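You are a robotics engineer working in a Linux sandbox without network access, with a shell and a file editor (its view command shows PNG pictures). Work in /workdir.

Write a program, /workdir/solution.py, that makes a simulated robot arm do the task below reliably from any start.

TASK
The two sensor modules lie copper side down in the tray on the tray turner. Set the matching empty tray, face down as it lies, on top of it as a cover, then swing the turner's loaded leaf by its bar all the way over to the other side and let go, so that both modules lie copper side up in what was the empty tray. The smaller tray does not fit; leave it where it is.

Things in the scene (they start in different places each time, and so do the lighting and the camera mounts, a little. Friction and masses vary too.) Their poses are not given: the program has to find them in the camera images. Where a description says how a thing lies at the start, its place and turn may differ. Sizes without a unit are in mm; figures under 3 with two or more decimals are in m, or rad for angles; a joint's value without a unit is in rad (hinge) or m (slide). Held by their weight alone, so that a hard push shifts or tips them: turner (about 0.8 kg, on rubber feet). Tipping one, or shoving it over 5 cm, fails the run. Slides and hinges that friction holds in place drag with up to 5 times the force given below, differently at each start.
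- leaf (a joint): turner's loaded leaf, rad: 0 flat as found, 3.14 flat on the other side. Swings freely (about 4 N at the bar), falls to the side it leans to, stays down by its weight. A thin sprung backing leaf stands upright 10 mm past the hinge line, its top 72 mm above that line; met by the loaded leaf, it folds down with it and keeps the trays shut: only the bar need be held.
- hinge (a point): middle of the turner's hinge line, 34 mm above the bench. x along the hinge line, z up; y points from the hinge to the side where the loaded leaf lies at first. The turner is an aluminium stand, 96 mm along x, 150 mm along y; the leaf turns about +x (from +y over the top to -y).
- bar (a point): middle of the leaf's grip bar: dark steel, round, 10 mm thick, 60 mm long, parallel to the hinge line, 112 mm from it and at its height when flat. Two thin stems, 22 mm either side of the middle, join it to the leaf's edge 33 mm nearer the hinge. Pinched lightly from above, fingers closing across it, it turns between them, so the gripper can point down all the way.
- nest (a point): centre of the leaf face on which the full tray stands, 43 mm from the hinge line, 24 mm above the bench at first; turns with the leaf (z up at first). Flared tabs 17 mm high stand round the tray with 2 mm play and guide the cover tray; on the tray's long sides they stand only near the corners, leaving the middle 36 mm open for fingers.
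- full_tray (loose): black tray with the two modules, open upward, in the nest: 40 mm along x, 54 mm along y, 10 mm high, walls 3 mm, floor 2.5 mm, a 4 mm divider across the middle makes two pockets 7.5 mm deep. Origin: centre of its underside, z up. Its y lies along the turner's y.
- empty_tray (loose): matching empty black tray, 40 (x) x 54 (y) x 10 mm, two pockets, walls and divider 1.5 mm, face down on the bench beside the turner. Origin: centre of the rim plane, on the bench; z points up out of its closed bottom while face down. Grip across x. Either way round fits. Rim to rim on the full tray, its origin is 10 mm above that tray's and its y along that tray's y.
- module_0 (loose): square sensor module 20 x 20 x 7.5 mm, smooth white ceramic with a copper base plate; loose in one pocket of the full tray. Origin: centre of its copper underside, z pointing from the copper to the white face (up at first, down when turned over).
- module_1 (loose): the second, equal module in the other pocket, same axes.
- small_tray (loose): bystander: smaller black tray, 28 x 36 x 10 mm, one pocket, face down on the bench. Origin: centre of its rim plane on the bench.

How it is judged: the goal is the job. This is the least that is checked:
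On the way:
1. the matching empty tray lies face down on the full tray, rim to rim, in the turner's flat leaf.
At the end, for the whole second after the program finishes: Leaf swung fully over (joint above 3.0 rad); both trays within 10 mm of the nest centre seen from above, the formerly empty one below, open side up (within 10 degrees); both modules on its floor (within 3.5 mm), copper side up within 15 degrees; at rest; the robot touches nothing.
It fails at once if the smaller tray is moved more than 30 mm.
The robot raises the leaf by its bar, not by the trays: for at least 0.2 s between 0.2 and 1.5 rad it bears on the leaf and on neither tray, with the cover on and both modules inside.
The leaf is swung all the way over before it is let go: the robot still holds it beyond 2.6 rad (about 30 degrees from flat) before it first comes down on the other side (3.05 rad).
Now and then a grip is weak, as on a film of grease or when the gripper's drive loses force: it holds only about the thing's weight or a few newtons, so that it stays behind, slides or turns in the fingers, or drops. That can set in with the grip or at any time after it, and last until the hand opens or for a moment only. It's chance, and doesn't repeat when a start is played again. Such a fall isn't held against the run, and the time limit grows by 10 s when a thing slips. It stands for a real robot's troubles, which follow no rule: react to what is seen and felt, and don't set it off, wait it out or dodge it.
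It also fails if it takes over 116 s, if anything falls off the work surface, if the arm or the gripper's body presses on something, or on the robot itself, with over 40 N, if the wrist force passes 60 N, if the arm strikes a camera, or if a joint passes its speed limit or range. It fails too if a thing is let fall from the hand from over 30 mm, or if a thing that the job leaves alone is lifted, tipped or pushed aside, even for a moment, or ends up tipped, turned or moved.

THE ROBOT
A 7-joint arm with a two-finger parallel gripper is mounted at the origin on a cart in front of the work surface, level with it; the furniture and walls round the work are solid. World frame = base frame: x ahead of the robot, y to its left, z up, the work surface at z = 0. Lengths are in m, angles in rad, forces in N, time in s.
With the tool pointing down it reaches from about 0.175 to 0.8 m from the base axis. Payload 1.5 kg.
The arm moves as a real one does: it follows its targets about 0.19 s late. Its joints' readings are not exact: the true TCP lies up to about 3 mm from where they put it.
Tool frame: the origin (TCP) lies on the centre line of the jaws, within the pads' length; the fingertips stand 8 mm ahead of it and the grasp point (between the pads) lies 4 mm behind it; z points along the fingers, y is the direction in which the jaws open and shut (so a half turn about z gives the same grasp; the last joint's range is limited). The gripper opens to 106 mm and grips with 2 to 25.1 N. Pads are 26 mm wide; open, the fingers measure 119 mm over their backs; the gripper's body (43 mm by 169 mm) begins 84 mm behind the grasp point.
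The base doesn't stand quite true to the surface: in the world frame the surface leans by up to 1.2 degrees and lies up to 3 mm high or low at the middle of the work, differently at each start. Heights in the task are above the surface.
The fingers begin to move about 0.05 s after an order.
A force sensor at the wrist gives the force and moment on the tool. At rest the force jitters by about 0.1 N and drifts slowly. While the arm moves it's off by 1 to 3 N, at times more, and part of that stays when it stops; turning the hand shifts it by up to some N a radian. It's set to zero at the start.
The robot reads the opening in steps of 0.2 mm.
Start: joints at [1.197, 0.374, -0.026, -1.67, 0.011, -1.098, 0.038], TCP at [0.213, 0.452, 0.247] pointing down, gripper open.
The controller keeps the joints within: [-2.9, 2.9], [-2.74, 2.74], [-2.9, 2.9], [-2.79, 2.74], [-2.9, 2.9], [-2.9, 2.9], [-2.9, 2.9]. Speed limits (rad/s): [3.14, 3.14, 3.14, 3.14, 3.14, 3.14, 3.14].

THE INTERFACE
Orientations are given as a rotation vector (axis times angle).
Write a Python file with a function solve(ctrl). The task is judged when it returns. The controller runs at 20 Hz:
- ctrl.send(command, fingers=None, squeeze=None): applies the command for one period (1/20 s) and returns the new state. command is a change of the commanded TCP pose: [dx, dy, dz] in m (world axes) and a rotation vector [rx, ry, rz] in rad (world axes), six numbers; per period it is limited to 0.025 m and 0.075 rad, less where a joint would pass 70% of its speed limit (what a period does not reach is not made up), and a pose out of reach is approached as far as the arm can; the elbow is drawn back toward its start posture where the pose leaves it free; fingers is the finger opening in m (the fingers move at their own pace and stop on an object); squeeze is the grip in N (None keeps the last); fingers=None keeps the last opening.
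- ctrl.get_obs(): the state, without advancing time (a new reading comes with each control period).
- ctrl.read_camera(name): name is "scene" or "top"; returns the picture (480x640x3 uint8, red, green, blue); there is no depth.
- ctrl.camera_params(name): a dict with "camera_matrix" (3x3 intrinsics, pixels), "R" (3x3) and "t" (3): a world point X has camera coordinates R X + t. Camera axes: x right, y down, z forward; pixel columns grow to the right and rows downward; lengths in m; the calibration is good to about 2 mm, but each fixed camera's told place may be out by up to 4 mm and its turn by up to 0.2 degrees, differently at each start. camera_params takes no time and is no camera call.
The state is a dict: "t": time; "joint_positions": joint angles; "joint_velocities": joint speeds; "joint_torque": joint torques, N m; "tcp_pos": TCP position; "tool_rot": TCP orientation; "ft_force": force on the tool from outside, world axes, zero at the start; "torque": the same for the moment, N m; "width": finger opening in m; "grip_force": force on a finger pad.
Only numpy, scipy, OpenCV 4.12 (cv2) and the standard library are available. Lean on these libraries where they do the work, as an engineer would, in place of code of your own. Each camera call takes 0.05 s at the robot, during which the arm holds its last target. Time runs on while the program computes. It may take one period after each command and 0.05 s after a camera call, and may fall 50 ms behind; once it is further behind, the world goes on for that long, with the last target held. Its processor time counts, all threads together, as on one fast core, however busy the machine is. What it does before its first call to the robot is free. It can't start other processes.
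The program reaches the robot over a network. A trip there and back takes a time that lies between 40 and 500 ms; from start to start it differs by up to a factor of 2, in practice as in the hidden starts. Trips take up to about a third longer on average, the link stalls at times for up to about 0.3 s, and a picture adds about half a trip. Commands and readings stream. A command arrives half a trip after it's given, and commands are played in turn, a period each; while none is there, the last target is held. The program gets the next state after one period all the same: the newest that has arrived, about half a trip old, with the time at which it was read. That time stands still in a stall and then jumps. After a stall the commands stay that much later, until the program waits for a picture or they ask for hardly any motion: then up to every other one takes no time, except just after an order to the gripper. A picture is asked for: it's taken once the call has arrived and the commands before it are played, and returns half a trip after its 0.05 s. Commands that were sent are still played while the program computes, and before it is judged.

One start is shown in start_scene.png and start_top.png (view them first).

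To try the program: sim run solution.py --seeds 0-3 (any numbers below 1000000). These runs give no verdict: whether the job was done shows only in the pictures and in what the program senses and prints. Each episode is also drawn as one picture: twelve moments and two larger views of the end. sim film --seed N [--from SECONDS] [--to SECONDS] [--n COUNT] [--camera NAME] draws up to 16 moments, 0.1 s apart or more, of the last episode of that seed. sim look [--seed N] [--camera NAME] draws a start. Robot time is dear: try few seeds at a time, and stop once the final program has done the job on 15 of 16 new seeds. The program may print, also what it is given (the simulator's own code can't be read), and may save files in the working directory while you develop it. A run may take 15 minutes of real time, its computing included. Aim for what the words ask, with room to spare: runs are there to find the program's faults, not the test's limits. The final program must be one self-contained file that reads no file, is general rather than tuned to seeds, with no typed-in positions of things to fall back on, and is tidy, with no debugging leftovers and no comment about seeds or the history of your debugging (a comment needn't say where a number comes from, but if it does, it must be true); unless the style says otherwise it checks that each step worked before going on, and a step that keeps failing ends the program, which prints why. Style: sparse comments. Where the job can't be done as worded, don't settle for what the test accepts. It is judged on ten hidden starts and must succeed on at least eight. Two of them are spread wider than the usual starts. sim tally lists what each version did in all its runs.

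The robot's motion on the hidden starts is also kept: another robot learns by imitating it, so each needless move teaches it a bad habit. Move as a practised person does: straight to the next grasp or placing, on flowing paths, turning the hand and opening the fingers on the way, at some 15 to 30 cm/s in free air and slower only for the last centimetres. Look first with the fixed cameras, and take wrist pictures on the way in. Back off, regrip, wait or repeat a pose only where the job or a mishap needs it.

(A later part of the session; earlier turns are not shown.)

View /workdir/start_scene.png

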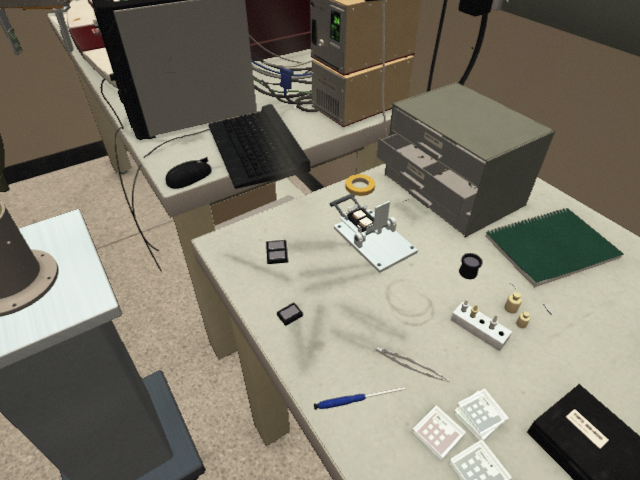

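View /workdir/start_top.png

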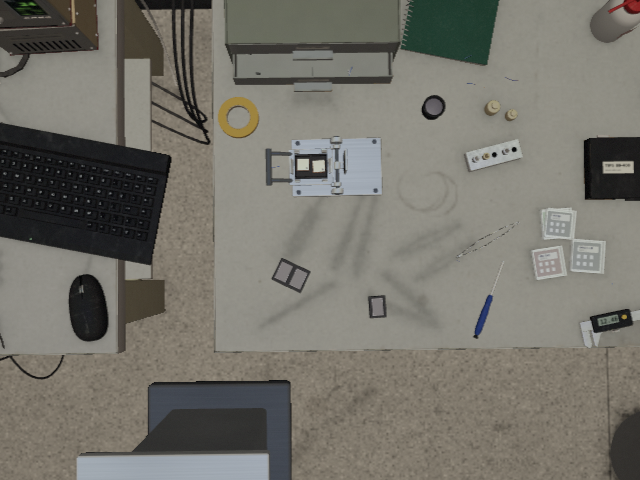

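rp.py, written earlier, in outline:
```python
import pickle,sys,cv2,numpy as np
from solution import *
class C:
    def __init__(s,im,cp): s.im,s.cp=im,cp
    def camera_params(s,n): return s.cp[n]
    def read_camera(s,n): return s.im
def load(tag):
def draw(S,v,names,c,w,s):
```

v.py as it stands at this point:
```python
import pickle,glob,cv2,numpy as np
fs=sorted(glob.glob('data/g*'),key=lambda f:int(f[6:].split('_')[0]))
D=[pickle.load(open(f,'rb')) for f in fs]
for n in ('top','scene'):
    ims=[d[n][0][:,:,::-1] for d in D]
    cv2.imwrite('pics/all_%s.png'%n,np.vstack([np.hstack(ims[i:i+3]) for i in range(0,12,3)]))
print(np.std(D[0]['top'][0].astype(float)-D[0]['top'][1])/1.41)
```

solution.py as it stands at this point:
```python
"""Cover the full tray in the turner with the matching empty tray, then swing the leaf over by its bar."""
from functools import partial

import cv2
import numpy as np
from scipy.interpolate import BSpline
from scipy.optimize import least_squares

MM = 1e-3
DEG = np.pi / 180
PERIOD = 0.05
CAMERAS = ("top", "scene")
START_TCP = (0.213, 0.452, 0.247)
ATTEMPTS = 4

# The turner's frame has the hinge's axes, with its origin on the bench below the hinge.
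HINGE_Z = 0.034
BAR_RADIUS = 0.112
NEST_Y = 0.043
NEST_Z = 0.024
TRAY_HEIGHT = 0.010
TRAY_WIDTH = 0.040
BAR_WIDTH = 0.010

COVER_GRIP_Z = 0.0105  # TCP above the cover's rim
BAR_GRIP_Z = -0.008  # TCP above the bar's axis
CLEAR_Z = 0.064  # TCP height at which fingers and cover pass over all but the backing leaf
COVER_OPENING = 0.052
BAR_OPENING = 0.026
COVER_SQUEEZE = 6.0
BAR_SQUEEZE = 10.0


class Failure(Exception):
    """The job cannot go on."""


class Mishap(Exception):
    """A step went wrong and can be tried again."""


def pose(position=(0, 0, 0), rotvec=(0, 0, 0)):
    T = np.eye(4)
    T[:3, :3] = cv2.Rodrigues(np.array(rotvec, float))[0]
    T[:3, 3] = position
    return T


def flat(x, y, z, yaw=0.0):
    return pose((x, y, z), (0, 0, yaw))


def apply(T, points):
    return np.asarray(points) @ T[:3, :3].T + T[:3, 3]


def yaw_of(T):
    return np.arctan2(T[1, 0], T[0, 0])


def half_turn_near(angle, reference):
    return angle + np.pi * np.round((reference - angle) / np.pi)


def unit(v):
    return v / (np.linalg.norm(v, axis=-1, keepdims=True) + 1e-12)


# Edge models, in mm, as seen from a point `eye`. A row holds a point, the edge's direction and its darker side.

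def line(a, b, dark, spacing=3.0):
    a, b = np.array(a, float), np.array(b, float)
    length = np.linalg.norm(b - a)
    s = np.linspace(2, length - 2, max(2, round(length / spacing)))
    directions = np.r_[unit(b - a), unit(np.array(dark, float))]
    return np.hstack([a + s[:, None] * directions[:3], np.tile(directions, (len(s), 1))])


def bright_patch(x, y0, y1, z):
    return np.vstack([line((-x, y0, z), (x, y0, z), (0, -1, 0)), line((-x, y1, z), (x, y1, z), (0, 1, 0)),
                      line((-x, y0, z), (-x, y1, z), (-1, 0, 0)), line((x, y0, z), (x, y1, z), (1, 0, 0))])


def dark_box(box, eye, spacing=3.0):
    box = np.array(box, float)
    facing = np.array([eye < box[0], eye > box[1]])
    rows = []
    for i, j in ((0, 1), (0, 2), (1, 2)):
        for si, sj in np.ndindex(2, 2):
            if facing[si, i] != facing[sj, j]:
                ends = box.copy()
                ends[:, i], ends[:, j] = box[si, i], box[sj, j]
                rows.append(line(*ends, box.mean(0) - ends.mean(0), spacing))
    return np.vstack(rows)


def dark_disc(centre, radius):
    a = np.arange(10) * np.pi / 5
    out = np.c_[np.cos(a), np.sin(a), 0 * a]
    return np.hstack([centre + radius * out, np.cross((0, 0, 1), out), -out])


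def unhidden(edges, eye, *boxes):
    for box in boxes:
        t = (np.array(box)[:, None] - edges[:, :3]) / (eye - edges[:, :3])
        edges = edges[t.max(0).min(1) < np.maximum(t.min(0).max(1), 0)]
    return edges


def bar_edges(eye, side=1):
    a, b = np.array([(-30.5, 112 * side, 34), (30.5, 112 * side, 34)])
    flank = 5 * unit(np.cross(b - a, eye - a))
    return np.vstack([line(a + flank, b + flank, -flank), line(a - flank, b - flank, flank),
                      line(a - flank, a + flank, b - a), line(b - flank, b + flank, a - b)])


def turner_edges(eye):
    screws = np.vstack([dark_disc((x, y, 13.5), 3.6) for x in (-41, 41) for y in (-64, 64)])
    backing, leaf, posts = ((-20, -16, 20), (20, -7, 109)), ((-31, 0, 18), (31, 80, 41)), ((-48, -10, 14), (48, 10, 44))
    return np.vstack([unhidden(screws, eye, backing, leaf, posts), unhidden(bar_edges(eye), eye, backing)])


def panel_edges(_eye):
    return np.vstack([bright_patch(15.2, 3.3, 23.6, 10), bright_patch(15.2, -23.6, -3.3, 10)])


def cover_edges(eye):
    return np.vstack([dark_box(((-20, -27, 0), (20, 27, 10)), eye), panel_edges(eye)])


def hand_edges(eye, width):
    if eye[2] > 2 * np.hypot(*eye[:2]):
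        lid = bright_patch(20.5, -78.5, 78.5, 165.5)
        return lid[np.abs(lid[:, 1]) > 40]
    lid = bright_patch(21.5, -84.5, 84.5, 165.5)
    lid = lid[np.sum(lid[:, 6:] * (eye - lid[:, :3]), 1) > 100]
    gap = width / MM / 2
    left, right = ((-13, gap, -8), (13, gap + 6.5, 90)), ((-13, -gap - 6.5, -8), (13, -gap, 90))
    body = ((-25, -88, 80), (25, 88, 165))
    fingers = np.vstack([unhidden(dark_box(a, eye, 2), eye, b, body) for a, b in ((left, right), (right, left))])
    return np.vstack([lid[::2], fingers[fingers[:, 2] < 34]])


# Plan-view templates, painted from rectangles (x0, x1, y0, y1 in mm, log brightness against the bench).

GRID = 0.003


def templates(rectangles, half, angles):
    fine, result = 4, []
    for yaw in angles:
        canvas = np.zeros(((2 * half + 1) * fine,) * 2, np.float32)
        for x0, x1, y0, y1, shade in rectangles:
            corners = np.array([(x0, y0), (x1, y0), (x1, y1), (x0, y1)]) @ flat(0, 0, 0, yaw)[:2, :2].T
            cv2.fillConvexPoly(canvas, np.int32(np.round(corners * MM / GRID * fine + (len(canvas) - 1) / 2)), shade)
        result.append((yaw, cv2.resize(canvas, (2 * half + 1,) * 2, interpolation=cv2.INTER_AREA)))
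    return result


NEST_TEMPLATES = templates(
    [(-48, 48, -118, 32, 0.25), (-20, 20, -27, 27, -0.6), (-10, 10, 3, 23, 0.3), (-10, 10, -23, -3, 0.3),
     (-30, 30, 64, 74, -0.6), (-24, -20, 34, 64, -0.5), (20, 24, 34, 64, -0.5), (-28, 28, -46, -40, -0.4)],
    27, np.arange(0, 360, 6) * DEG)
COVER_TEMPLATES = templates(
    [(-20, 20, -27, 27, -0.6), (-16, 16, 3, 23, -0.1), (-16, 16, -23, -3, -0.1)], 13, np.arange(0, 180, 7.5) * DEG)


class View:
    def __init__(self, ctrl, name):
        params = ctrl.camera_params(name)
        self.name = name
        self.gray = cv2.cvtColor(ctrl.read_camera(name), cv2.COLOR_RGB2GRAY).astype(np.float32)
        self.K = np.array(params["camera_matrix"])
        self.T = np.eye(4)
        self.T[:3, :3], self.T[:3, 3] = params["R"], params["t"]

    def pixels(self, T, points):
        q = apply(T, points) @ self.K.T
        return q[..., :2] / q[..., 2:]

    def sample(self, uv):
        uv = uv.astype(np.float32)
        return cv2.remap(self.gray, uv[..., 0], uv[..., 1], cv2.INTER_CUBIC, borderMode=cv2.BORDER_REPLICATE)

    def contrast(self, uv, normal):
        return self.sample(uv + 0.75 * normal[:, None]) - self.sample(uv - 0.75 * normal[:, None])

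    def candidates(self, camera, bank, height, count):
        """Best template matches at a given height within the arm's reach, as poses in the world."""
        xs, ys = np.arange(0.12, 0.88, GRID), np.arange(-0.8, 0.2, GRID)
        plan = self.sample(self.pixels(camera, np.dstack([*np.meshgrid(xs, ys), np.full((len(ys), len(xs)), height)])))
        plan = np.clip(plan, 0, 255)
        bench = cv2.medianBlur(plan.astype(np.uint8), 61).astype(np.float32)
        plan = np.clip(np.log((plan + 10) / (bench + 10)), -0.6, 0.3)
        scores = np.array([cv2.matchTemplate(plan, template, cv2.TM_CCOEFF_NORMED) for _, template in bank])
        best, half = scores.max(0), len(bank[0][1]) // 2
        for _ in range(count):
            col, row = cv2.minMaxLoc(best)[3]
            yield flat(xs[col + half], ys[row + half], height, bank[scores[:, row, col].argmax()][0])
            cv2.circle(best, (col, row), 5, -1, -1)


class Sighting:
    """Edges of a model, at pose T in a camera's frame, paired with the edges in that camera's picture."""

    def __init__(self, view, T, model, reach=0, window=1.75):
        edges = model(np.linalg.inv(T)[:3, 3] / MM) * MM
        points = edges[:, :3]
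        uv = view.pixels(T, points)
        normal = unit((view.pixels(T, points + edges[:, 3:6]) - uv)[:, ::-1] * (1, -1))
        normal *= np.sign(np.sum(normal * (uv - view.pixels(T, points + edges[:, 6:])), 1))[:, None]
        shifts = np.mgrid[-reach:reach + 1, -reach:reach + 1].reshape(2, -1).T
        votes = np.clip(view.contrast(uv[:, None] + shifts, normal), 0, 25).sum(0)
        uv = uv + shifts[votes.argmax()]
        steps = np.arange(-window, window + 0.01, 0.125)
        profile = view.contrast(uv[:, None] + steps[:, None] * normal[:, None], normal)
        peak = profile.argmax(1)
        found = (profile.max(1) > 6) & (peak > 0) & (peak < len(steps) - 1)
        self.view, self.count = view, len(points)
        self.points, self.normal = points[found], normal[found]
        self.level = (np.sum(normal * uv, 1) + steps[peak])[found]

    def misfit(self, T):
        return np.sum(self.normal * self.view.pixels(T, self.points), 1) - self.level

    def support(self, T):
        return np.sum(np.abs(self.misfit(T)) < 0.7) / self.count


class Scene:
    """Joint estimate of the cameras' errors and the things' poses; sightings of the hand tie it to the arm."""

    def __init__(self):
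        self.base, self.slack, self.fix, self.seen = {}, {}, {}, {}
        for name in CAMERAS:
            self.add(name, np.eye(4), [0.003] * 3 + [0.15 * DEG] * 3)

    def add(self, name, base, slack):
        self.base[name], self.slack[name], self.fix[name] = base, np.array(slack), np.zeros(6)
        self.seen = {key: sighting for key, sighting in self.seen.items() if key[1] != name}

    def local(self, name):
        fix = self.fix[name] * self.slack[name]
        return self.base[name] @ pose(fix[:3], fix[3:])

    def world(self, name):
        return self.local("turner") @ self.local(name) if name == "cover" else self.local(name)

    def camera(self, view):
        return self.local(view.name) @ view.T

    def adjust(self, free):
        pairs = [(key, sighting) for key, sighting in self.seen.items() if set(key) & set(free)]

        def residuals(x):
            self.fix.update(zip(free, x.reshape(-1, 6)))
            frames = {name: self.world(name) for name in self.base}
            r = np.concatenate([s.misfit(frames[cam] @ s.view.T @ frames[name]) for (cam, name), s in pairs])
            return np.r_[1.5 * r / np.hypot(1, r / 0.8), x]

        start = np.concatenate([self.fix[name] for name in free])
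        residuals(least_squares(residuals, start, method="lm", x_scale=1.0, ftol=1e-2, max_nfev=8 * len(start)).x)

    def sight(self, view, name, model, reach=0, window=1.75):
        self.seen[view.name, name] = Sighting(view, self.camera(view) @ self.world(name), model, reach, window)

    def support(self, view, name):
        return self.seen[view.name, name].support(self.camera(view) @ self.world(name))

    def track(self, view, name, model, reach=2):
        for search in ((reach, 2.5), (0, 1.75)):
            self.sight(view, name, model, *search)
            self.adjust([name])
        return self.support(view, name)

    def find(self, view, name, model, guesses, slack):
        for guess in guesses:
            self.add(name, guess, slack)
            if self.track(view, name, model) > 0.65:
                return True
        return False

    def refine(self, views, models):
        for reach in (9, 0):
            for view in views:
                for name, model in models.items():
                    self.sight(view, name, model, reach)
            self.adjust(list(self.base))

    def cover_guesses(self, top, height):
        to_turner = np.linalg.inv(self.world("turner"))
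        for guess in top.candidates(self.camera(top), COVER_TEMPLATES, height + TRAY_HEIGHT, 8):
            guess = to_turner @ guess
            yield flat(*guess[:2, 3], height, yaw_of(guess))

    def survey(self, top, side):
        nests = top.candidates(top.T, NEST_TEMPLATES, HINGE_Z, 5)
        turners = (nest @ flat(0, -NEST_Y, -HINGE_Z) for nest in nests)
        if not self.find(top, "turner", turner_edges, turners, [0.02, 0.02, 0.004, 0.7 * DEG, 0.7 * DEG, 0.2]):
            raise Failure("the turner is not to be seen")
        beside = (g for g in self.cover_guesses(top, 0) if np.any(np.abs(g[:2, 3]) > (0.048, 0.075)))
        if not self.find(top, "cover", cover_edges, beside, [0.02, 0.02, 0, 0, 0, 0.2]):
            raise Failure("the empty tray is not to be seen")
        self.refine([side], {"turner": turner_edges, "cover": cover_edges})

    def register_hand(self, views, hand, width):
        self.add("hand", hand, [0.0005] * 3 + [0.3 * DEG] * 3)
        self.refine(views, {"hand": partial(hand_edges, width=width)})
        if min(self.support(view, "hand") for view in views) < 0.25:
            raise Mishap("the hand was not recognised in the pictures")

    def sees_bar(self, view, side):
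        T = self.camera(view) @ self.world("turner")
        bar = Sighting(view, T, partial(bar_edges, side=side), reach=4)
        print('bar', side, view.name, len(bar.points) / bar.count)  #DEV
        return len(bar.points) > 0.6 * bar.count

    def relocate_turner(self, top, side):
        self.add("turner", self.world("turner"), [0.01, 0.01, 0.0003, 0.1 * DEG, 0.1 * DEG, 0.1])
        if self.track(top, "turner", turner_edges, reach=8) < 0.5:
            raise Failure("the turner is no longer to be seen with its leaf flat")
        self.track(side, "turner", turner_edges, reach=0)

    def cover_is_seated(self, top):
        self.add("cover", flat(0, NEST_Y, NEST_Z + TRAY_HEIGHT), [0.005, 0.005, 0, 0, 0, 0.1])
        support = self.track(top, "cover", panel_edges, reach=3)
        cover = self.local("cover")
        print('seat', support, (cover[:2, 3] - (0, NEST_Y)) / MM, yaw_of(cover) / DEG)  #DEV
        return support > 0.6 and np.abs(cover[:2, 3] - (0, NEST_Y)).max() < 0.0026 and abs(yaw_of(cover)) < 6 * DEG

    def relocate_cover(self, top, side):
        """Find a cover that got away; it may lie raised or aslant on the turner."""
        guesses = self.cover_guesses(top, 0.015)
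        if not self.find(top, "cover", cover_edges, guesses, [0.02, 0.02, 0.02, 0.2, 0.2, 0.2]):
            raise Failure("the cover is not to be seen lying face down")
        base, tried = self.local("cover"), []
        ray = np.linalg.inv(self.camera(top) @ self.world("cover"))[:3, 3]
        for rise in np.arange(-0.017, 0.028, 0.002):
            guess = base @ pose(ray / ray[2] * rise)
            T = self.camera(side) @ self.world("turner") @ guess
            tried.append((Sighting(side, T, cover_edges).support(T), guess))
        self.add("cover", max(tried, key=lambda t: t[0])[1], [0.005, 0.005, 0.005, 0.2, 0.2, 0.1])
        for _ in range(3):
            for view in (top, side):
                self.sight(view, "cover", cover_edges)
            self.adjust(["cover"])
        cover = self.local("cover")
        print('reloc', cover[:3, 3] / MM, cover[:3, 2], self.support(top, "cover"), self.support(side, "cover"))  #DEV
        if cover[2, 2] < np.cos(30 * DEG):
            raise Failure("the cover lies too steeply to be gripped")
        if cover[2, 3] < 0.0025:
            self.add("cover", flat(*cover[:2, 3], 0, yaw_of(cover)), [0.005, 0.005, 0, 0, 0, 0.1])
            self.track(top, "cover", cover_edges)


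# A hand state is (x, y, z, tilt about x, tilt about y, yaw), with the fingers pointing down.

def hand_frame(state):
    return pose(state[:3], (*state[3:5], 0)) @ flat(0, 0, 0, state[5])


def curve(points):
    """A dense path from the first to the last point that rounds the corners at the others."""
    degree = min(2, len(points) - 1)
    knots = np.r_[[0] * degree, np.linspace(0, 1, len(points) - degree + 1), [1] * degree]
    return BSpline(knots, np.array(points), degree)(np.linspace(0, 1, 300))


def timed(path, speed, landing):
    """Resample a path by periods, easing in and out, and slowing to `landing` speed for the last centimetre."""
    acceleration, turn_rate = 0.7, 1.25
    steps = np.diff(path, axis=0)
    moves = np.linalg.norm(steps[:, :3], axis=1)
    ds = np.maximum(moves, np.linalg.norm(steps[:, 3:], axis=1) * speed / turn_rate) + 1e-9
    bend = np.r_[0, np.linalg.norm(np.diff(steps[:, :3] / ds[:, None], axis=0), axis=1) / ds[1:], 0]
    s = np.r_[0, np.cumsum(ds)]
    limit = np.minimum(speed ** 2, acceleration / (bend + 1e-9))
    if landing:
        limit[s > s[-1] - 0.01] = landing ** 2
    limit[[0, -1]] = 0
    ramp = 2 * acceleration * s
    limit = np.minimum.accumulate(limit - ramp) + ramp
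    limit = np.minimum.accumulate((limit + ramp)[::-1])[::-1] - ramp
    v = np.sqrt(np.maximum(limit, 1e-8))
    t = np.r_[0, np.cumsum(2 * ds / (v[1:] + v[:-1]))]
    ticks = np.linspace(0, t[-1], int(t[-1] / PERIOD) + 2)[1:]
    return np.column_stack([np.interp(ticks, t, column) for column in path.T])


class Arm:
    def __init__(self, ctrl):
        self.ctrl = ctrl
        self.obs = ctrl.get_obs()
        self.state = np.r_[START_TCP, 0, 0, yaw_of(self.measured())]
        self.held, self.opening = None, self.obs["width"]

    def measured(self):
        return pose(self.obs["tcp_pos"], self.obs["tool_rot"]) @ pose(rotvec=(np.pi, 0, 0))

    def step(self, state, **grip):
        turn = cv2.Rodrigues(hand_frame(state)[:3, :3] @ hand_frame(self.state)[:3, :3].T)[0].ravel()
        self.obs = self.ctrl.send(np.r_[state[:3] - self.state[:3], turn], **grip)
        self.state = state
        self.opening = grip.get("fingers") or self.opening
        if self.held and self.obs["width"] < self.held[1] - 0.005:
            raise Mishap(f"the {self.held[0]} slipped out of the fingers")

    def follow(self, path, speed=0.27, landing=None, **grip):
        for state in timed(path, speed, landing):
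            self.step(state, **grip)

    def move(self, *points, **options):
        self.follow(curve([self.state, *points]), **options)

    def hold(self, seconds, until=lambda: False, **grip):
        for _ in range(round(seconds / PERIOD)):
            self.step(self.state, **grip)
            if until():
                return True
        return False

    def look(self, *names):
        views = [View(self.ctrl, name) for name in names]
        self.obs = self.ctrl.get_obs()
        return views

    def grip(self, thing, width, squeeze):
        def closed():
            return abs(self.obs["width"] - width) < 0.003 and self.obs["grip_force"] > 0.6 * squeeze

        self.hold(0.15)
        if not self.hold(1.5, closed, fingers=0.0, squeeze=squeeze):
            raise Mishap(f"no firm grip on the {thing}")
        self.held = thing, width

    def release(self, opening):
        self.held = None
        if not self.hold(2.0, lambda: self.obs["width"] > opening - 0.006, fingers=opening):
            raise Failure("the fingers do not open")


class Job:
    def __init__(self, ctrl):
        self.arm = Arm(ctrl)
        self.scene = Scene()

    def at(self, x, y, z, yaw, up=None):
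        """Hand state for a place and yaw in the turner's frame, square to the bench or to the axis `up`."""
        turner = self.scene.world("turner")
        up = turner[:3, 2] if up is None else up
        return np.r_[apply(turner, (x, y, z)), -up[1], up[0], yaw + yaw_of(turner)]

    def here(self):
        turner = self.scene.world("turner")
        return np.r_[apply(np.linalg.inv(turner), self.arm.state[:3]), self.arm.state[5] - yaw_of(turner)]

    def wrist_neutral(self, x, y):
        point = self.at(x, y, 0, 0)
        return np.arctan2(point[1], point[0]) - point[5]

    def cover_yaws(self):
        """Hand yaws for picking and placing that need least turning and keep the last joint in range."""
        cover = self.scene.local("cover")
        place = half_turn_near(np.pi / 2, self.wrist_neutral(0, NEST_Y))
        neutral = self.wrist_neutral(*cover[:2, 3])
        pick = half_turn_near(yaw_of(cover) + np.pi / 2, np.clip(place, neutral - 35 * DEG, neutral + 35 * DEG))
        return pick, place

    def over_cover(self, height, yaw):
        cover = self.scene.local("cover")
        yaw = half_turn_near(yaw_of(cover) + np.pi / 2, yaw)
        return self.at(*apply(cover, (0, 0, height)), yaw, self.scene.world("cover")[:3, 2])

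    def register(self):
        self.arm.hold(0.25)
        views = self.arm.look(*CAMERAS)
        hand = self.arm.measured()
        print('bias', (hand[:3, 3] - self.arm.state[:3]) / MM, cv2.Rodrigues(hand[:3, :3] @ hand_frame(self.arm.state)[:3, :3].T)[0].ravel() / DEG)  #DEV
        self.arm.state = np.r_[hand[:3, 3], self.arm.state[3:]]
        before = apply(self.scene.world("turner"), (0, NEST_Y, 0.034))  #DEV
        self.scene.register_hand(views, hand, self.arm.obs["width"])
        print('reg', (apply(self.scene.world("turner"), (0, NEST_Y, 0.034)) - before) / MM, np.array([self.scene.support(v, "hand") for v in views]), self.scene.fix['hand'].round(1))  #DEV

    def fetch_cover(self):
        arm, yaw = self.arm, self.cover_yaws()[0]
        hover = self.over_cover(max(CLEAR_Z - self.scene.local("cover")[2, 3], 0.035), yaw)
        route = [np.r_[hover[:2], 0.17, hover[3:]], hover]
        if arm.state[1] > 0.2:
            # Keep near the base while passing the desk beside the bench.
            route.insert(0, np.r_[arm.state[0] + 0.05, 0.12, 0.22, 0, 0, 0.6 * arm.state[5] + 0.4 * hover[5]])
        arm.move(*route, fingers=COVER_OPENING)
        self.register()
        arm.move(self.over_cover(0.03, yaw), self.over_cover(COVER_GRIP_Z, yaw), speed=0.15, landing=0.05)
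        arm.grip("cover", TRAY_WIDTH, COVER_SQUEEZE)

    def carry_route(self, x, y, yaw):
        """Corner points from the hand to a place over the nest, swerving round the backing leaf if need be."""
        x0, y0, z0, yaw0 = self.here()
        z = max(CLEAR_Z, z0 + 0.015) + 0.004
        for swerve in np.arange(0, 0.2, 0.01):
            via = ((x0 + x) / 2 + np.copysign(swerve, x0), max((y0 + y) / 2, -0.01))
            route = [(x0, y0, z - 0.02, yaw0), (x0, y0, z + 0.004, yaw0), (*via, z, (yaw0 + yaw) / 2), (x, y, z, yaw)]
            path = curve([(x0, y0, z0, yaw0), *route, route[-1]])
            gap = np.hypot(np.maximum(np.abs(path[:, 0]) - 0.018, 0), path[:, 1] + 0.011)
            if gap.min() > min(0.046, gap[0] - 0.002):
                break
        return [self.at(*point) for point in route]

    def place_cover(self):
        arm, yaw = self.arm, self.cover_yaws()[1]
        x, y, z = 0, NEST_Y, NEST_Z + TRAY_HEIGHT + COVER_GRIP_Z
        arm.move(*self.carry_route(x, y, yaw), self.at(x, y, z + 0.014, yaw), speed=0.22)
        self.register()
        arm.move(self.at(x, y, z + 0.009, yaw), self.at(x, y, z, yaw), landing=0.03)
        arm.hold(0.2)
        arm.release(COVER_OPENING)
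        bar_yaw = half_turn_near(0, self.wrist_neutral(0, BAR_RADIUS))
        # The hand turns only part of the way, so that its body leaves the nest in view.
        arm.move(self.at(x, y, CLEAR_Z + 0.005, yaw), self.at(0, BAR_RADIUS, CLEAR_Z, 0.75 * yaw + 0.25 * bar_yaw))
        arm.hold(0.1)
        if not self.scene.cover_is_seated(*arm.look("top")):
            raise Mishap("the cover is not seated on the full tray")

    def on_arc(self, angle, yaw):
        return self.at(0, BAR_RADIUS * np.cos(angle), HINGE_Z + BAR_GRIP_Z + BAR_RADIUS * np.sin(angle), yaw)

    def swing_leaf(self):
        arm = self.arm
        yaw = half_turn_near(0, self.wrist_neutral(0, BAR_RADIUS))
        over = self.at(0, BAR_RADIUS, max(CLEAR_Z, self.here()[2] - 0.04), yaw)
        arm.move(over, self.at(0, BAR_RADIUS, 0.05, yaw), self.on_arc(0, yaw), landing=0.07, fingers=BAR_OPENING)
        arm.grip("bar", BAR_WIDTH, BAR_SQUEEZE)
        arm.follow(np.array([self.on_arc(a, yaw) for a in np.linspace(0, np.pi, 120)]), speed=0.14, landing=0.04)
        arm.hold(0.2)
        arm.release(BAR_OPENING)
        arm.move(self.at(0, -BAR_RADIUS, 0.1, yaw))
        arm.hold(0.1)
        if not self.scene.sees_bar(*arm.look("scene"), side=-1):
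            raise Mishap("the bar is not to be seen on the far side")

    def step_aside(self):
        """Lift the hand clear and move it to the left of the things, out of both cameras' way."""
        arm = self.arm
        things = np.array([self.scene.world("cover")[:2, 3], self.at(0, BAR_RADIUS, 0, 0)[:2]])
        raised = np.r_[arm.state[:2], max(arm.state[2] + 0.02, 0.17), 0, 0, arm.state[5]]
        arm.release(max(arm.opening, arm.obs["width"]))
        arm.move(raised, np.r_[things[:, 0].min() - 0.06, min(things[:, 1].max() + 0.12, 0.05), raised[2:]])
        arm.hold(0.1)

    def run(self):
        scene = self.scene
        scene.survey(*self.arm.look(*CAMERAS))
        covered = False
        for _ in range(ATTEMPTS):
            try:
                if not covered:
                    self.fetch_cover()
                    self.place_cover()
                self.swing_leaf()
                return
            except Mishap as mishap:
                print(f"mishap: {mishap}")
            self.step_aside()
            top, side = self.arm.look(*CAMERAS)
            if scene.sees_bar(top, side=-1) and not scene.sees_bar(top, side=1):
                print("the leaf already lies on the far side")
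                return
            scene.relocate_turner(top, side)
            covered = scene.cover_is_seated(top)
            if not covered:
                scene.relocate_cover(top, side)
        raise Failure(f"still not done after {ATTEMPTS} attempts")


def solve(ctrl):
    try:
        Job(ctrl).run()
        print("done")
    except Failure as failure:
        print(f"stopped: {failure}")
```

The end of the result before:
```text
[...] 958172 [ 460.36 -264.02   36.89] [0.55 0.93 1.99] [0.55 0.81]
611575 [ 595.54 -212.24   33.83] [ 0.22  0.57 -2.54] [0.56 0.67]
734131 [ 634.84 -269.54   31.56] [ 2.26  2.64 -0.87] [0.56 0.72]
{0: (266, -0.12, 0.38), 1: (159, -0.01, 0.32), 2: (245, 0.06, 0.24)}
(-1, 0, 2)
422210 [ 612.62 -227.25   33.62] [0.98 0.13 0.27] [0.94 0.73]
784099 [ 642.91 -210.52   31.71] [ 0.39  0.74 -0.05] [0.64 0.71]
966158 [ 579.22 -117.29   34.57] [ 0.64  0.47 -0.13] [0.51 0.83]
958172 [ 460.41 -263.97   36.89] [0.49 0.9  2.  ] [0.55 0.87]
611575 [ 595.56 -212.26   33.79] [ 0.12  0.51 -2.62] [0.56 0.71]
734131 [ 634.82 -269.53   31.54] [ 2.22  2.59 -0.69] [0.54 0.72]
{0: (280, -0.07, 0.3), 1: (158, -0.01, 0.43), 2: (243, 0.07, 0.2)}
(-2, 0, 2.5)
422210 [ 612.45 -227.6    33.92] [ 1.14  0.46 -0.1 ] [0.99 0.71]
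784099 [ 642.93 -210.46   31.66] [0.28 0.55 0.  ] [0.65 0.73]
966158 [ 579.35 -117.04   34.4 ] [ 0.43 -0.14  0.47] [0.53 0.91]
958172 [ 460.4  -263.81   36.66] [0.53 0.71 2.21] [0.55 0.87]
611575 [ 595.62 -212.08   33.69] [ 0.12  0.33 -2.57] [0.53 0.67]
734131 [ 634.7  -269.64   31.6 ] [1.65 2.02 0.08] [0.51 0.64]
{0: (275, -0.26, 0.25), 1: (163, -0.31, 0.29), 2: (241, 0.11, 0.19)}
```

```bash
cd /workdir; cat > t7.py <<'E'
from rp import *
import solution as so
def screws(eye): return np.vstack([dark_disc((x,y,13.5),3.6) for x in(-41,41) for y in(-64,64)])
ims=[]
for tag in sys.argv[1:]:
    d,V=load(tag);S=Scene();S.survey(*V[:2]);o=V[3].o;S.register_hand(V[2:4],hand(o),o['width'])
    T=S.world('turner');R=T[:3,:3];print(tag)
    L=[(p,f,o) for p,f,o in d['log'] if o['width']<.012 and o['width']>.008]
    for p,f,o in L[::5]:
        q=apply(np.linalg.inv(T),o['tcp_pos'])/MM-(0,0,26)
        print('  a %4.0f r %.1f x %.1f'%(np.degrees(np.arctan2(q[2],q[1]))%360,np.hypot(q[1],q[2]),q[0]),(o['ft_force']@R).round(1),round(o['grip_force'],1),end=' |')
    v=V[-1];S.add('turner',T,[.01,.01,0,0,0,.1]);s=S.track(v,'turner',screws,4);D=np.linalg.inv(T)@S.world('turner');print('\n shift',D[:2,3]/MM,round(yaw_of(D)/DEG,2),s)
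    ims.append(draw(S,v,[],apply(T,(0,-.04,.03)),50,6))
cv2.imwrite('pics/a.png',np.vstack([np.hstack(ims[:3]),np.hstack(ims[3:6])]))
E
python3 t7.py 422210 784099 966158 958172 611575 734131
```

View /workdir/pics/a.png

```text
422210
  a    1 r 112.2 x 0.8 [-0.7  0.2  0.6] 10.0 |  a    0 r 112.2 x 0.8 [-1.4  1.9  3.2] 10.0 |  a    1 r 112.2 x 0.7 [ 0.6  0.6 -5.1] 10.0 |  a   14 r 112.4 x 0.3 [-0.5  1.3 -4.3] 10.0 |  a   33 r 112.1 x 1.2 [ 0.2  2.4 -3. ] 10.0 |  a   50 r 111.6 x 1.0 [-1.2  2.4 -1.3] 10.0 |  a   55 r 111.7 x 0.8 [-1.2  3.4 -0.8] 10.0 |  a   83 r 115.7 x 0.5 [0.2 2.8 3.1] 10.0 |  a   98 r 116.4 x 0.3 [0.9 1.7 5.8] 10.0 |  a  115 r 117.0 x 0.1 [ 0.8 -0.6  3. ] 10.0 |  a  132 r 117.4 x 0.0 [ 0.5 -2.7  2.6] 10.0 |  a  149 r 117.3 x -0.8 [ 0.4 -5.9  4. ] 10.0 |  a  167 r 113.6 x -2.1 [-0.2 -4.   1.2] 10.0 |  a  176 r 111.7 x -1.6 [-0.8 -2.  -1.2] 10.0 |  a  179 r 111.7 x -0.9 [-1.6 -1.7 -0.4] 10.0 |
 shift [-0.87 -0.06] -0.64 1.0
784099
  a    0 r 112.5 x -0.7 [ 0.1 -2.1  1.8] 11.0 |  a    0 r 112.5 x -0.7 [-1.9  0.1  1. ] 10.0 |  a    0 r 112.5 x -0.4 [-2.  -0.3 -0.7] 10.0 |  a   10 r 112.6 x -0.3 [-1.5 -1.  -5.1] 10.0 |  a   27 r 113.2 x 0.1 [-0.4  1.4 -3.8] 10.0 |  a   42 r 113.9 x 0.9 [ 0.1  2.9 -2.5] 10.0 |  a   62 r 112.8 x 1.1 [0.1 4.8 2. ] 10.0 |  a   82 r 115.2 x 1.2 [-1.4  4.4  5.7] 10.0 |  a  101 r 116.2 x 0.9 [0.  0.4 3.5] 10.0 |  a  117 r 116.7 x 0.6 [ 0.1 -0.8  5.6] 10.0 |  a  137 r 117.3 x 0.0 [ 3.5 -3.   5. ] 10.0 |  a  150 r 117.1 x -1.6 [ 2.4 -4.7  3.2] 10.0 |  a  171 r 115.0 x -3.8 [ 1.3 -5.1 -0.2] 10.0 |  a  178 r 113.0 x -2.6 [-1.2 -3.1 -0.1] 10.0 |  a  180 r 111.7 x -1.0 [-1.2 -3.9 -0.5] 1.9 |
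 shift [-0.65  0.14] -0.36 0.85
966158
  a    0 r 112.6 x 0.7 [-0.6  0.3  0.9] 10.0 |  a    0 r 112.6 x 0.7 [-1.6 -0.6  2. ] 10.0 |  a    2 r 112.6 x 0.6 [ 1.2 -1.7 -4.6] 10.0 |  a   17 r 113.2 x 0.8 [-0.7 -1.5 -4. ] 10.0 |  a   34 r 114.2 x 1.3 [-0.2  2.2 -2.9] 10.0 |  a   50 r 113.7 x 2.6 [-0.8  4.1  0.1] 10.0 |  a   71 r 113.7 x 3.0 [-2.6  6.7  7.3] 10.0 |  a   90 r 115.7 x 2.8 [-0.9  1.5  9.2] 10.0 |  a  108 r 116.9 x 2.4 [-1.6  0.4  6.8] 10.0 |  a  119 r 117.6 x 2.2 [-0.6 -2.3  5. ] 10.0 |  a  143 r 118.9 x 1.8 [-0.7 -6.1  5.8] 10.0 |  a  156 r 117.6 x 0.9 [-0.4 -3.6  2.5] 10.0 |  a  173 r 112.6 x 1.0 [-1.  -4.8 -0.1] 10.0 |  a  179 r 111.9 x 1.2 [-0.9 -4.8 -0.2] 10.0 |
 shift [1.07 1.84] -0.5 0.925
958172
  a    1 r 113.0 x -0.5 [ 0.8 -1.5 -0.5] 10.9 |  a    1 r 113.1 x -0.5 [-0.9 -0.8  0.7] 10.0 |  a    1 r 113.1 x -0.1 [-1.9 -1.   1.9] 10.0 |  a    3 r 113.6 x 0.3 [-0.2 -3.2 -5.6] 10.0 |  a   17 r 114.3 x 0.5 [-1.1 -1.5 -3.7] 10.0 |  a   34 r 115.4 x 0.5 [-0.3  0.8 -4.6] 10.0 |  a   50 r 115.2 x 1.5 [-1.6  0.5 -2.6] 10.0 |  a   68 r 114.3 x 1.6 [-1.   4.2  0.6] 10.0 |  a   85 r 116.1 x 2.0 [ 0.5  5.1 10.6] 10.0 |  a  106 r 118.3 x 1.7 [0.6 0.6 9.7] 10.0 |  a  123 r 119.8 x 1.4 [ 0.4 -2.2  6.3] 10.0 |  a  137 r 120.7 x 1.2 [ 1.9 -4.4  3.7] 10.0 |  a  159 r 114.3 x -1.0 [-0.2 -3.2  1.8] 10.0 |  a  172 r 109.8 x -0.3 [-0.  -3.3  0.1] 10.0 |  a  177 r 109.4 x 0.1 [-1.4 -1.9 -0.3] 10.0 |
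 shift [1.04 2.12] -0.32 0.75
611575
  a  359 r 112.9 x 0.1 [-0.5  0.2 -0.8] 10.0 |  a  359 r 112.8 x 0.2 [-1.1  0.1  1.4] 10.0 |  a  359 r 112.9 x 0.1 [ 0.  -1.8 -4.3] 10.0 |  a   13 r 112.5 x 0.4 [-0.2  1.5 -4.9] 10.0 |  a   29 r 112.8 x 0.7 [-0.4  3.  -3.2] 10.0 |  a   44 r 112.1 x 1.3 [ 0.1  3.1 -1.7] 10.0 |  a   65 r 113.4 x 1.8 [-1.8  7.   7.6] 10.0 |  a   85 r 113.5 x 1.8 [-1.2  1.4  6.3] 10.0 |  a  104 r 113.1 x 1.5 [-1.5 -0.9  4.1] 10.0 |  a  121 r 112.8 x 1.2 [-0.3 -1.3  2.8] 10.0 |  a  138 r 112.8 x 0.9 [ 1.5 -3.7  2.6] 10.0 |  a  158 r 112.5 x -0.5 [-0.7 -5.9  0.4] 10.0 |  a  175 r 110.8 x -1.5 [-0.5 -4.2 -0.2] 10.0 |  a  180 r 111.0 x -1.5 [-0.8 -2.7 -0.2] 10.0 |
 shift [-0.69  0.75] -0.67 0.875
734131
  a  359 r 113.0 x 0.3 [-0.9 -1.9  2.2] 10.0 |  a  359 r 113.1 x 0.3 [-0.8 -3.1  1.6] 10.0 |  a  359 r 113.9 x 0.7 [ 0.2 -3.5  0.7] 10.0 |  a    3 r 118.2 x -1.6 [-0.9 -0.4 -5.2] 10.0 |  a   20 r 117.8 x -0.3 [-2.4  0.8 -2.6] 10.0 |  a   36 r 116.1 x 1.1 [-1.3  3.3 -2.8] 10.0 |  a   56 r 113.3 x 1.3 [-0.3  2.5 -0.3] 10.0 |  a   73 r 114.3 x 1.8 [-1.9  4.3  6.6] 10.0 |  a   89 r 114.4 x 1.7 [-1.8  0.6  8.4] 10.0 |  a  107 r 114.4 x 1.4 [-1.8 -1.   7.2] 10.0 |  a  129 r 114.4 x 1.0 [-1.7 -3.4  3.5] 10.0 |  a  147 r 114.7 x 0.7 [-2.2 -6.2  1.3] 10.0 |  a  165 r 110.8 x 0.4 [-0.1 -4.1  0.3] 10.0 |  a  175 r 107.7 x -0.2 [ 0.2 -2.8  0.2] 10.0 |  a  180 r 107.8 x -0.1 [-1.2 -3.  -0.2] 10.0 |
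 shift [0.26 3.47] -0.71 0.75
```

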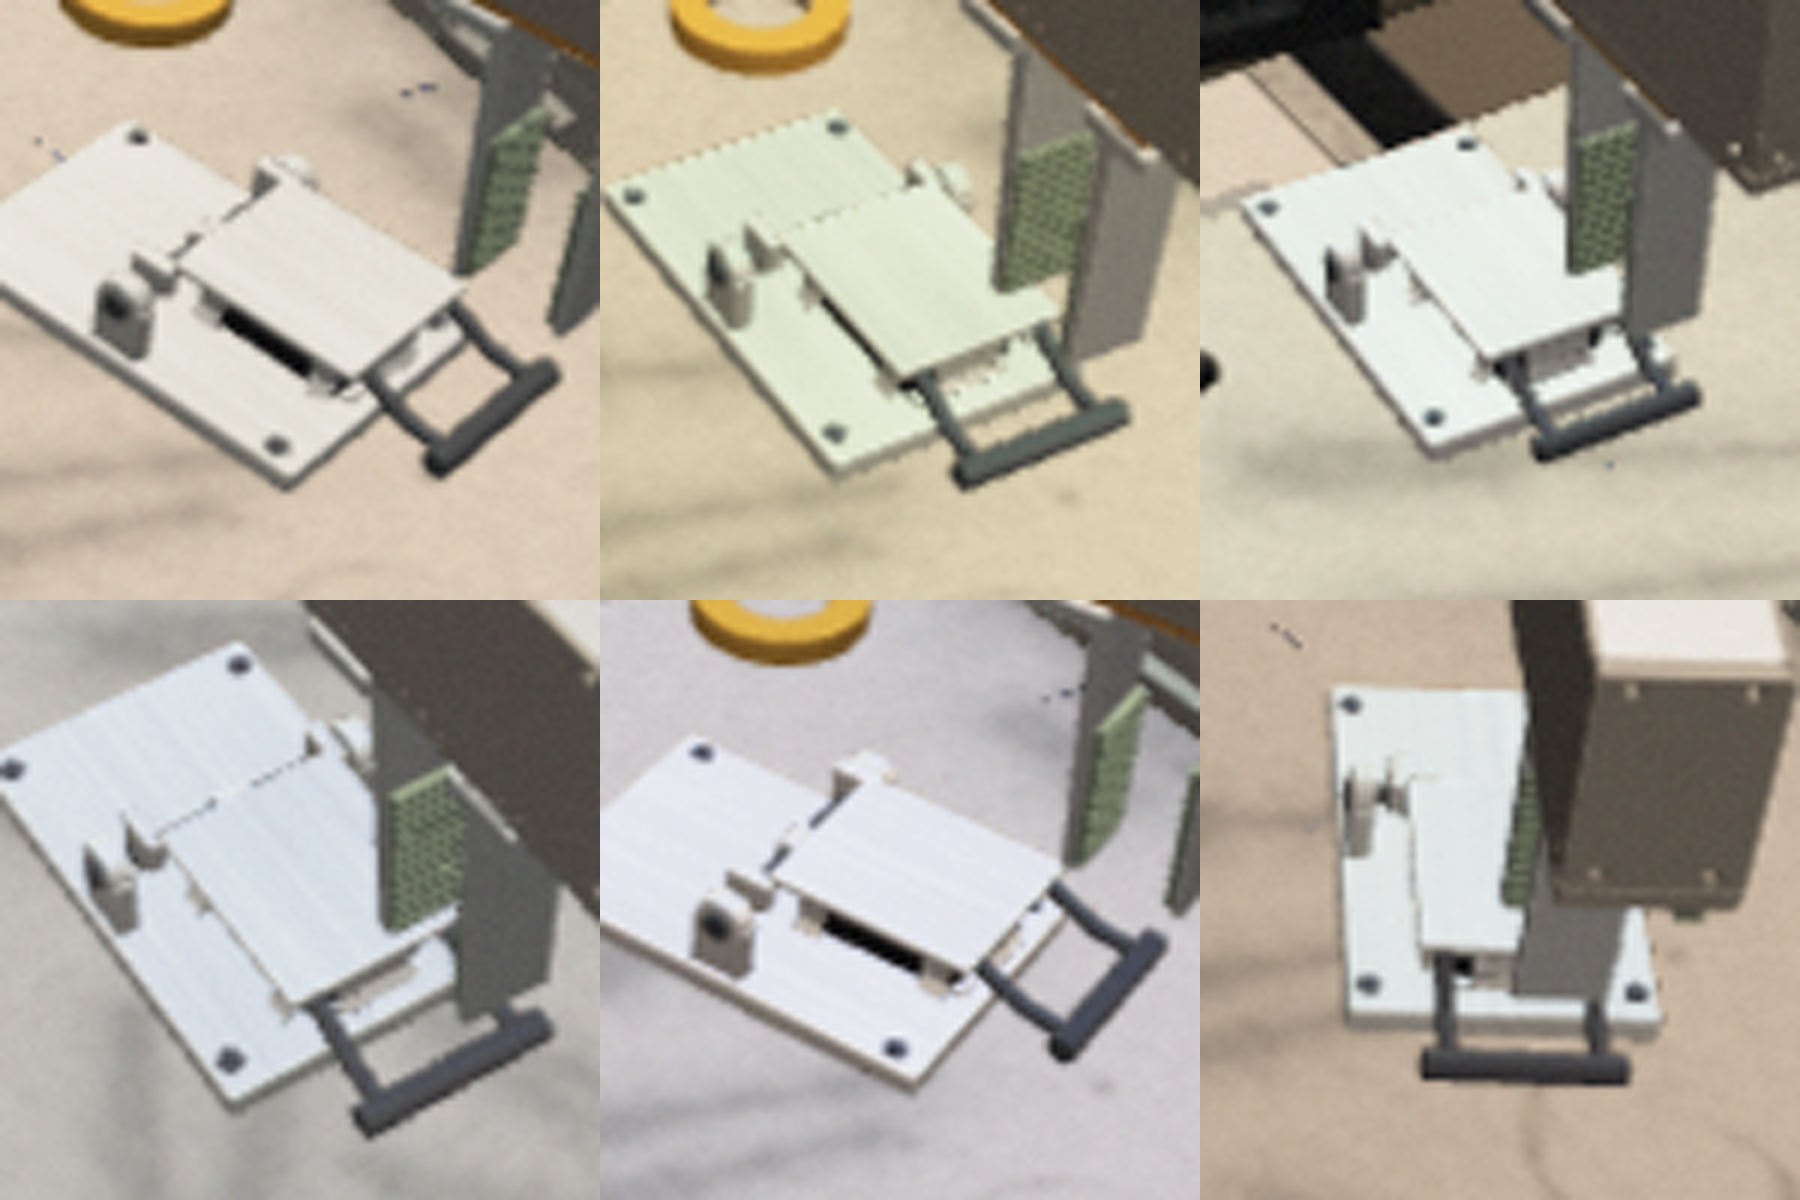

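```bash
cd /workdir; python3 - <<'E'
s=open('solution.py').read()
def rep(a,b):
    global s
    assert s.count(a)==1,a
    s=s.replace(a,b)
rep('''        lid = bright_patch(20.5, -78.5, 78.5, 165.5)
''','''        lid = bright_patch(19.7, -78.5, 78.5, 165.5)
        # Where the dark flank shows, the edge appears at the outside of the lid's thin rim.
        lid[:, 0] += 0.8 * lid[:, 6] * (lid[:, 6] * eye[0] > 45)
''')
rep('''    def __init__(self, ctrl, name):
        params = ctrl.camera_params(name)
        self.name = name
        self.gray = cv2.cvtColor(ctrl.read_camera(name), cv2.COLOR_RGB2GRAY).astype(np.float32)
''','''    def __init__(self, ctrl, name, mix=GRAY):
        params = ctrl.camera_params(name)
        self.name = name
        self.gray = cv2.transform(ctrl.read_camera(name).astype(np.float32), np.float32([mix]))
''')
rep('''START_TCP =''','''GRAY = (0.3, 0.59, 0.11)
COOL = (-1, 0, 2)  # colour mix that sets the gripper's white lid off from its beige rim
START_TCP =''')
rep('''        if min(self.support(view, "hand") for view in views) < 0.25:
            raise Mishap("the hand was not recognised in the pictures")
''','''        return min(self.support(view, "hand") for view in views) > 0.35
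''')
rep("support > 0.6 and","support > 0.75 and")
rep("0.0026 and","0.0028 and")
rep('''        if self.held and self.obs["width"] < self.held[1] - 0.005:
            raise Mishap(f"the {self.held[0]} slipped out of the fingers")
''','''        if self.held and self.obs["width"] < WIDTH[self.held] - 0.005:
            raise Mishap(f"the {self.held} slipped out of the fingers")
        if self.guarded and np.linalg.norm(self.obs["ft_force"]) > (40 if self.held == "bar" else 22):
            raise Mishap("the hand ran into something")
''')
rep('''TRAY_WIDTH = 0.040
BAR_WIDTH = 0.010
''','')
rep('''COVER_OPENING = 0.052
BAR_OPENING = 0.026
COVER_SQUEEZE = 6.0
BAR_SQUEEZE = 10.0
''','''LOOK_Z = 0.08  # TCP height at which the cameras see the fingertips clear of the cover
WIDTH = {"cover": 0.040, "bar": 0.010}
OPENING = {"cover": 0.052, "bar": 0.026}
SQUEEZE = {"cover": 6.0, "bar": 10.0}
''')
rep('''self.held, self.opening = None, self.obs["width"]''','''self.held, self.opening, self.guarded = None, self.obs["width"], True''')
a=s.index("    def look(self");b=s.index("class Job")
s=s[:a]+'''    def look(self, name, mix=GRAY):
        view = View(self.ctrl, name, mix)
        self.obs = self.ctrl.get_obs()
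        return view

    def grip(self, thing):
        def between_fingers():
            return abs(self.obs["width"] - WIDTH[thing]) < 0.003

        def firm():
            return between_fingers() and self.obs["grip_force"] > 0.7 * SQUEEZE[thing]

        self.hold(0.15)
        for _ in range(2):
            if self.hold(1.5, firm, fingers=0.0, squeeze=SQUEEZE[thing]):
                self.held = thing
                return
            if not between_fingers():
                break
            self.release()
        raise Mishap(f"no firm grip on the {thing}")

    def release(self):
        self.held = None
        if not self.hold(2.0, lambda: self.obs["width"] > self.opening - 0.006, fingers=self.opening):
            raise Failure("the fingers do not open")


'''+s[b:]
rep('''        self.scene = Scene()
''','''        self.scene = Scene()
        self.registered = False
''')
a=s.index("    def register(self)");b=s.index("    def carry_route")
s=s[:a]+'''    def register(self):
        """Compare the hand in both pictures with where the arm says it is; try higher up if it is not made out."""
        arm = self.arm
        for rise in (0, 0.03, 0.03):
            if rise:
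                arm.move(arm.state + (0, 0, rise, 0, 0, 0))
            arm.hold(0.25)
            views = arm.look("top", COOL), arm.look("scene")
            before = apply(self.scene.world("turner"), (0, NEST_Y, 0.034))  #DEV
            self.registered = self.scene.register_hand(views, arm.measured(), arm.obs["width"])
            print('reg', (arm.obs["tcp_pos"] - arm.state[:3]) / MM, (apply(self.scene.world("turner"), (0, NEST_Y, 0.034)) - before) / MM, np.array([self.scene.support(v, "hand") for v in views]), self.scene.fix['hand'].round(1), 'turner', self.scene.world("turner")[:3, 3] / MM, round(yaw_of(self.scene.world("turner")) / DEG), 'cover', self.scene.local("cover")[:2, 3] / MM, round(yaw_of(self.scene.local("cover")) / DEG))  #DEV
            if self.registered:
                arm.state = np.r_[arm.obs["tcp_pos"], arm.state[3:]]
                return
        raise Failure("the hand is not to be made out in the pictures")

    def fetch_cover(self):
        arm, yaw = self.arm, self.cover_yaws()[0]
        hover = self.over_cover(LOOK_Z, yaw)
        route = [np.r_[hover[:2], 0.17, hover[3:]], hover]
        if not self.registered:
            # Keep near the base while passing the desk beside the bench.
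            near_base = np.r_[arm.state[0] + 0.05, 0.12, 0.22, 0, 0, 0.6 * arm.state[5] + 0.4 * hover[5]]
            arm.move(near_base, *route, fingers=OPENING["cover"])
            self.register()
            route = []
        route += [self.over_cover(0.045, yaw), self.over_cover(COVER_GRIP_Z, yaw)]
        arm.move(*route, speed=0.2, landing=0.05, fingers=OPENING["cover"])
        arm.grip("cover")

'''+s[b:]
rep('''self.at(x, y, z + 0.014, yaw), speed=0.22)
        self.register()
        arm.move(self.at(x, y, z + 0.009, yaw), self.at(x, y, z, yaw), landing=0.03)
''','''self.at(x, y, z + 0.012, yaw), self.at(x, y, z, yaw),
                 speed=0.22, landing=0.03)
''')
rep("arm.release(COVER_OPENING)","arm.release()")
rep("arm.release(BAR_OPENING)","arm.release()")
rep("fingers=BAR_OPENING",'fingers=OPENING["bar"]')
rep('arm.grip("bar", BAR_WIDTH, BAR_SQUEEZE)','arm.grip("bar")')
rep('''        arm.move(self.at(x, y, CLEAR_Z + 0.005, yaw), self.at(0, BAR_RADIUS, CLEAR_Z, 0.75 * yaw + 0.25 * bar_yaw))
        arm.hold(0.1)
''','''        arm.move(self.at(x, y, LOOK_Z, yaw), self.at(0, BAR_RADIUS, LOOK_Z, 0.67 * yaw + 0.33 * bar_yaw))
        arm.hold(0.1)
''')
rep('(*arm.look("top"))','(arm.look("top"))')
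rep('(*arm.look("scene"), side','(arm.look("scene"), side')
rep("max(CLEAR_Z, self.here()[2] - 0.04), yaw)","max(CLEAR_Z - 0.008, self.here()[2] - 0.04), yaw)")
rep("self.at(0, BAR_RADIUS, 0.05, yaw), self.on_arc","self.at(0, BAR_RADIUS, 0.048, yaw), self.on_arc")
rep("-BAR_RADIUS, 0.1, yaw","-BAR_RADIUS, 0.11, yaw")
a=s.index("        raised = np.r_");b=s.index("    def run(")
s=s[:a]+'''        z = max(arm.state[2] + 0.03, 0.18)
        raised = np.r_[arm.state[:2], z, 0, 0, arm.state[5]]
        aside = np.r_[things[:, 0].min() - 0.06, min(things[:, 1].max() + 0.12, 0.05), raised[2:]]
        arm.guarded = False
        arm.release()
        arm.move((arm.state + raised) / 2, raised, aside)
        arm.guarded = True
        arm.hold(0.1)

'''+s[b:]
rep("scene.survey(*self.arm.look(*CAMERAS))","scene.survey(*map(self.arm.look, CAMERAS))")
rep("top, side = self.arm.look(*CAMERAS)","top, side = map(self.arm.look, CAMERAS)")
open('solution.py','w').write(s)
E
cat > t8.py <<'E'
from rp import *
from v import D
for d in D:
    cp={n:d[n+'_p'] for n in CAMERAS};V=[View(C(d[n][0],cp),n) for n in CAMERAS]
    S=Scene();S.survey(*V);c=S.local('cover')
    r=[S.sees_bar(V[0],1),S.sees_bar(V[0],-1),S.sees_bar(V[1],-1)];S.relocate_turner(*V);r.append(S.cover_is_seated(V[0]));S.relocate_cover(*V);print(r,(S.local('cover')-c)[:3,3]/MM,'END')
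E
python3 t8.py | tr '\n' ' ' | sed 's/END/\n/g; s/\(\.[0-9][0-9]\)[0-9]*/\1/g'
```

```text
0.76 bar 1 top 1.0 bar -1 top 0.08 bar -1 scene 0.13 seat 0.63 [-2.35  0.76] 0.49 reloc [-99.85 198.72  -0.02] [-0.    0.01  1.  ] 0.99 0.99 [True, False, False, np.False_] [ 0.03 -0.03  0.  ] 
 bar 1 top 0.97 bar -1 top 0.04 bar -1 scene 0.47 seat 0.69 [-1.   -0.35] -0.52 reloc [-181.53  -26.34   -0.07] [0.01 0.02 1.  ] 1.0 1.0 [True, False, False, np.False_] [0.05 0.02 0.  ] 
 bar 1 top 1.0 bar -1 top 0.04 bar -1 scene 0.95 seat 0.61 [-0.18 -0.92] -1.12 reloc [ -56.4  -153.7    -0.38] [0.02 0.02 1.  ] 1.0 1.0 [True, False, True, np.False_] [0.12 0.05 0.  ] 
 bar 1 top 1.0 bar -1 top 0.0 bar -1 scene 0.10 seat 0.72 [-2.1   0.06] -0.82 reloc [-86.32 178.71  -0.23] [ 0.03 -0.01  1.  ] 0.97 1.0 [True, False, False, np.False_] [ 0.02 -0.02  0.  ] 
 bar 1 top 0.97 bar -1 top 0.0 bar -1 scene 0.69 seat 0.75 [-1.97 -0.56] -0.54 reloc [ -92.96 -199.71   -0.25] [-0.    0.01  1.  ] 1.0 1.0 [True, False, True, np.False_] [-0.14  0.11  0.  ] 
 bar 1 top 0.95 bar -1 top 0.0 bar -1 scene 0.0 seat 0.79 [-1.48 -0.02] 1.00 reloc [-124.69  -12.44   -0.2 ] [ 0.02 -0.01  1.  ] 0.98 1.0 [True, False, False, np.True_] [0.04 0.03 0.  ] 
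 bar 1 top 0.95 bar -1 top 0.0 bar -1 scene 0.10 seat 0.72 [0.61 0.11] -0.31 reloc [-60.72 137.71  -0.01] [0.   0.03 1.  ] 1.0 1.0 [True, False, False, np.False_] [0.04 0.   0.  ] 
 bar 1 top 0.97 bar -1 top 0.0 bar -1 scene 0.34 seat 0.57 [-1.06  0.32] -2.21 reloc [-122.98  128.8    -0.04] [-0.01  0.02  1.  ] 1.0 1.0 [True, False, False, np.False_] [0.08 0.01 0.  ] 
 bar 1 top 0.97 bar -1 top 0.04 bar -1 scene 0.0 seat 0.88 [-0.77  0.95] 0.40 reloc [-149.3  -142.45   -0.13] [0.02 0.01 1.  ] 1.0 1.0 [True, False, False, np.True_] [0.02 0.03 0.  ] 
 bar 1 top 0.97 bar -1 top 0.10 bar -1 scene 0.56 seat 0.83 [ 0.67 -0.55] 0.83 reloc [  11.66 -151.18   -0.24] [0.01 0.01 1.  ] 1.0 1.0 [True, False, False, np.True_] [-0.05  0.05  0.  ] 
 bar 1 top 1.0 bar -1 top 0.0 bar -1 scene 0.17 seat 0.64 [1.   0.25] 0.12 reloc [-72.51 130.45  -0.19] [0.02 0.01 1.  ] 1.0 1.0 [True, False, False, np.False_] [0.03 0.02 0.  ] 
 bar 1 top 1.0 bar -1 top 0.0 bar -1 scene 0.47 seat 0.60 [-4.15 -0.64] 4.65 reloc [-111.32   -7.41   -0.21] [0.   0.01 1.  ] 1.0 0.99 [True, False, False, np.False_] [ 0.04 -0.01  0.  ]
```

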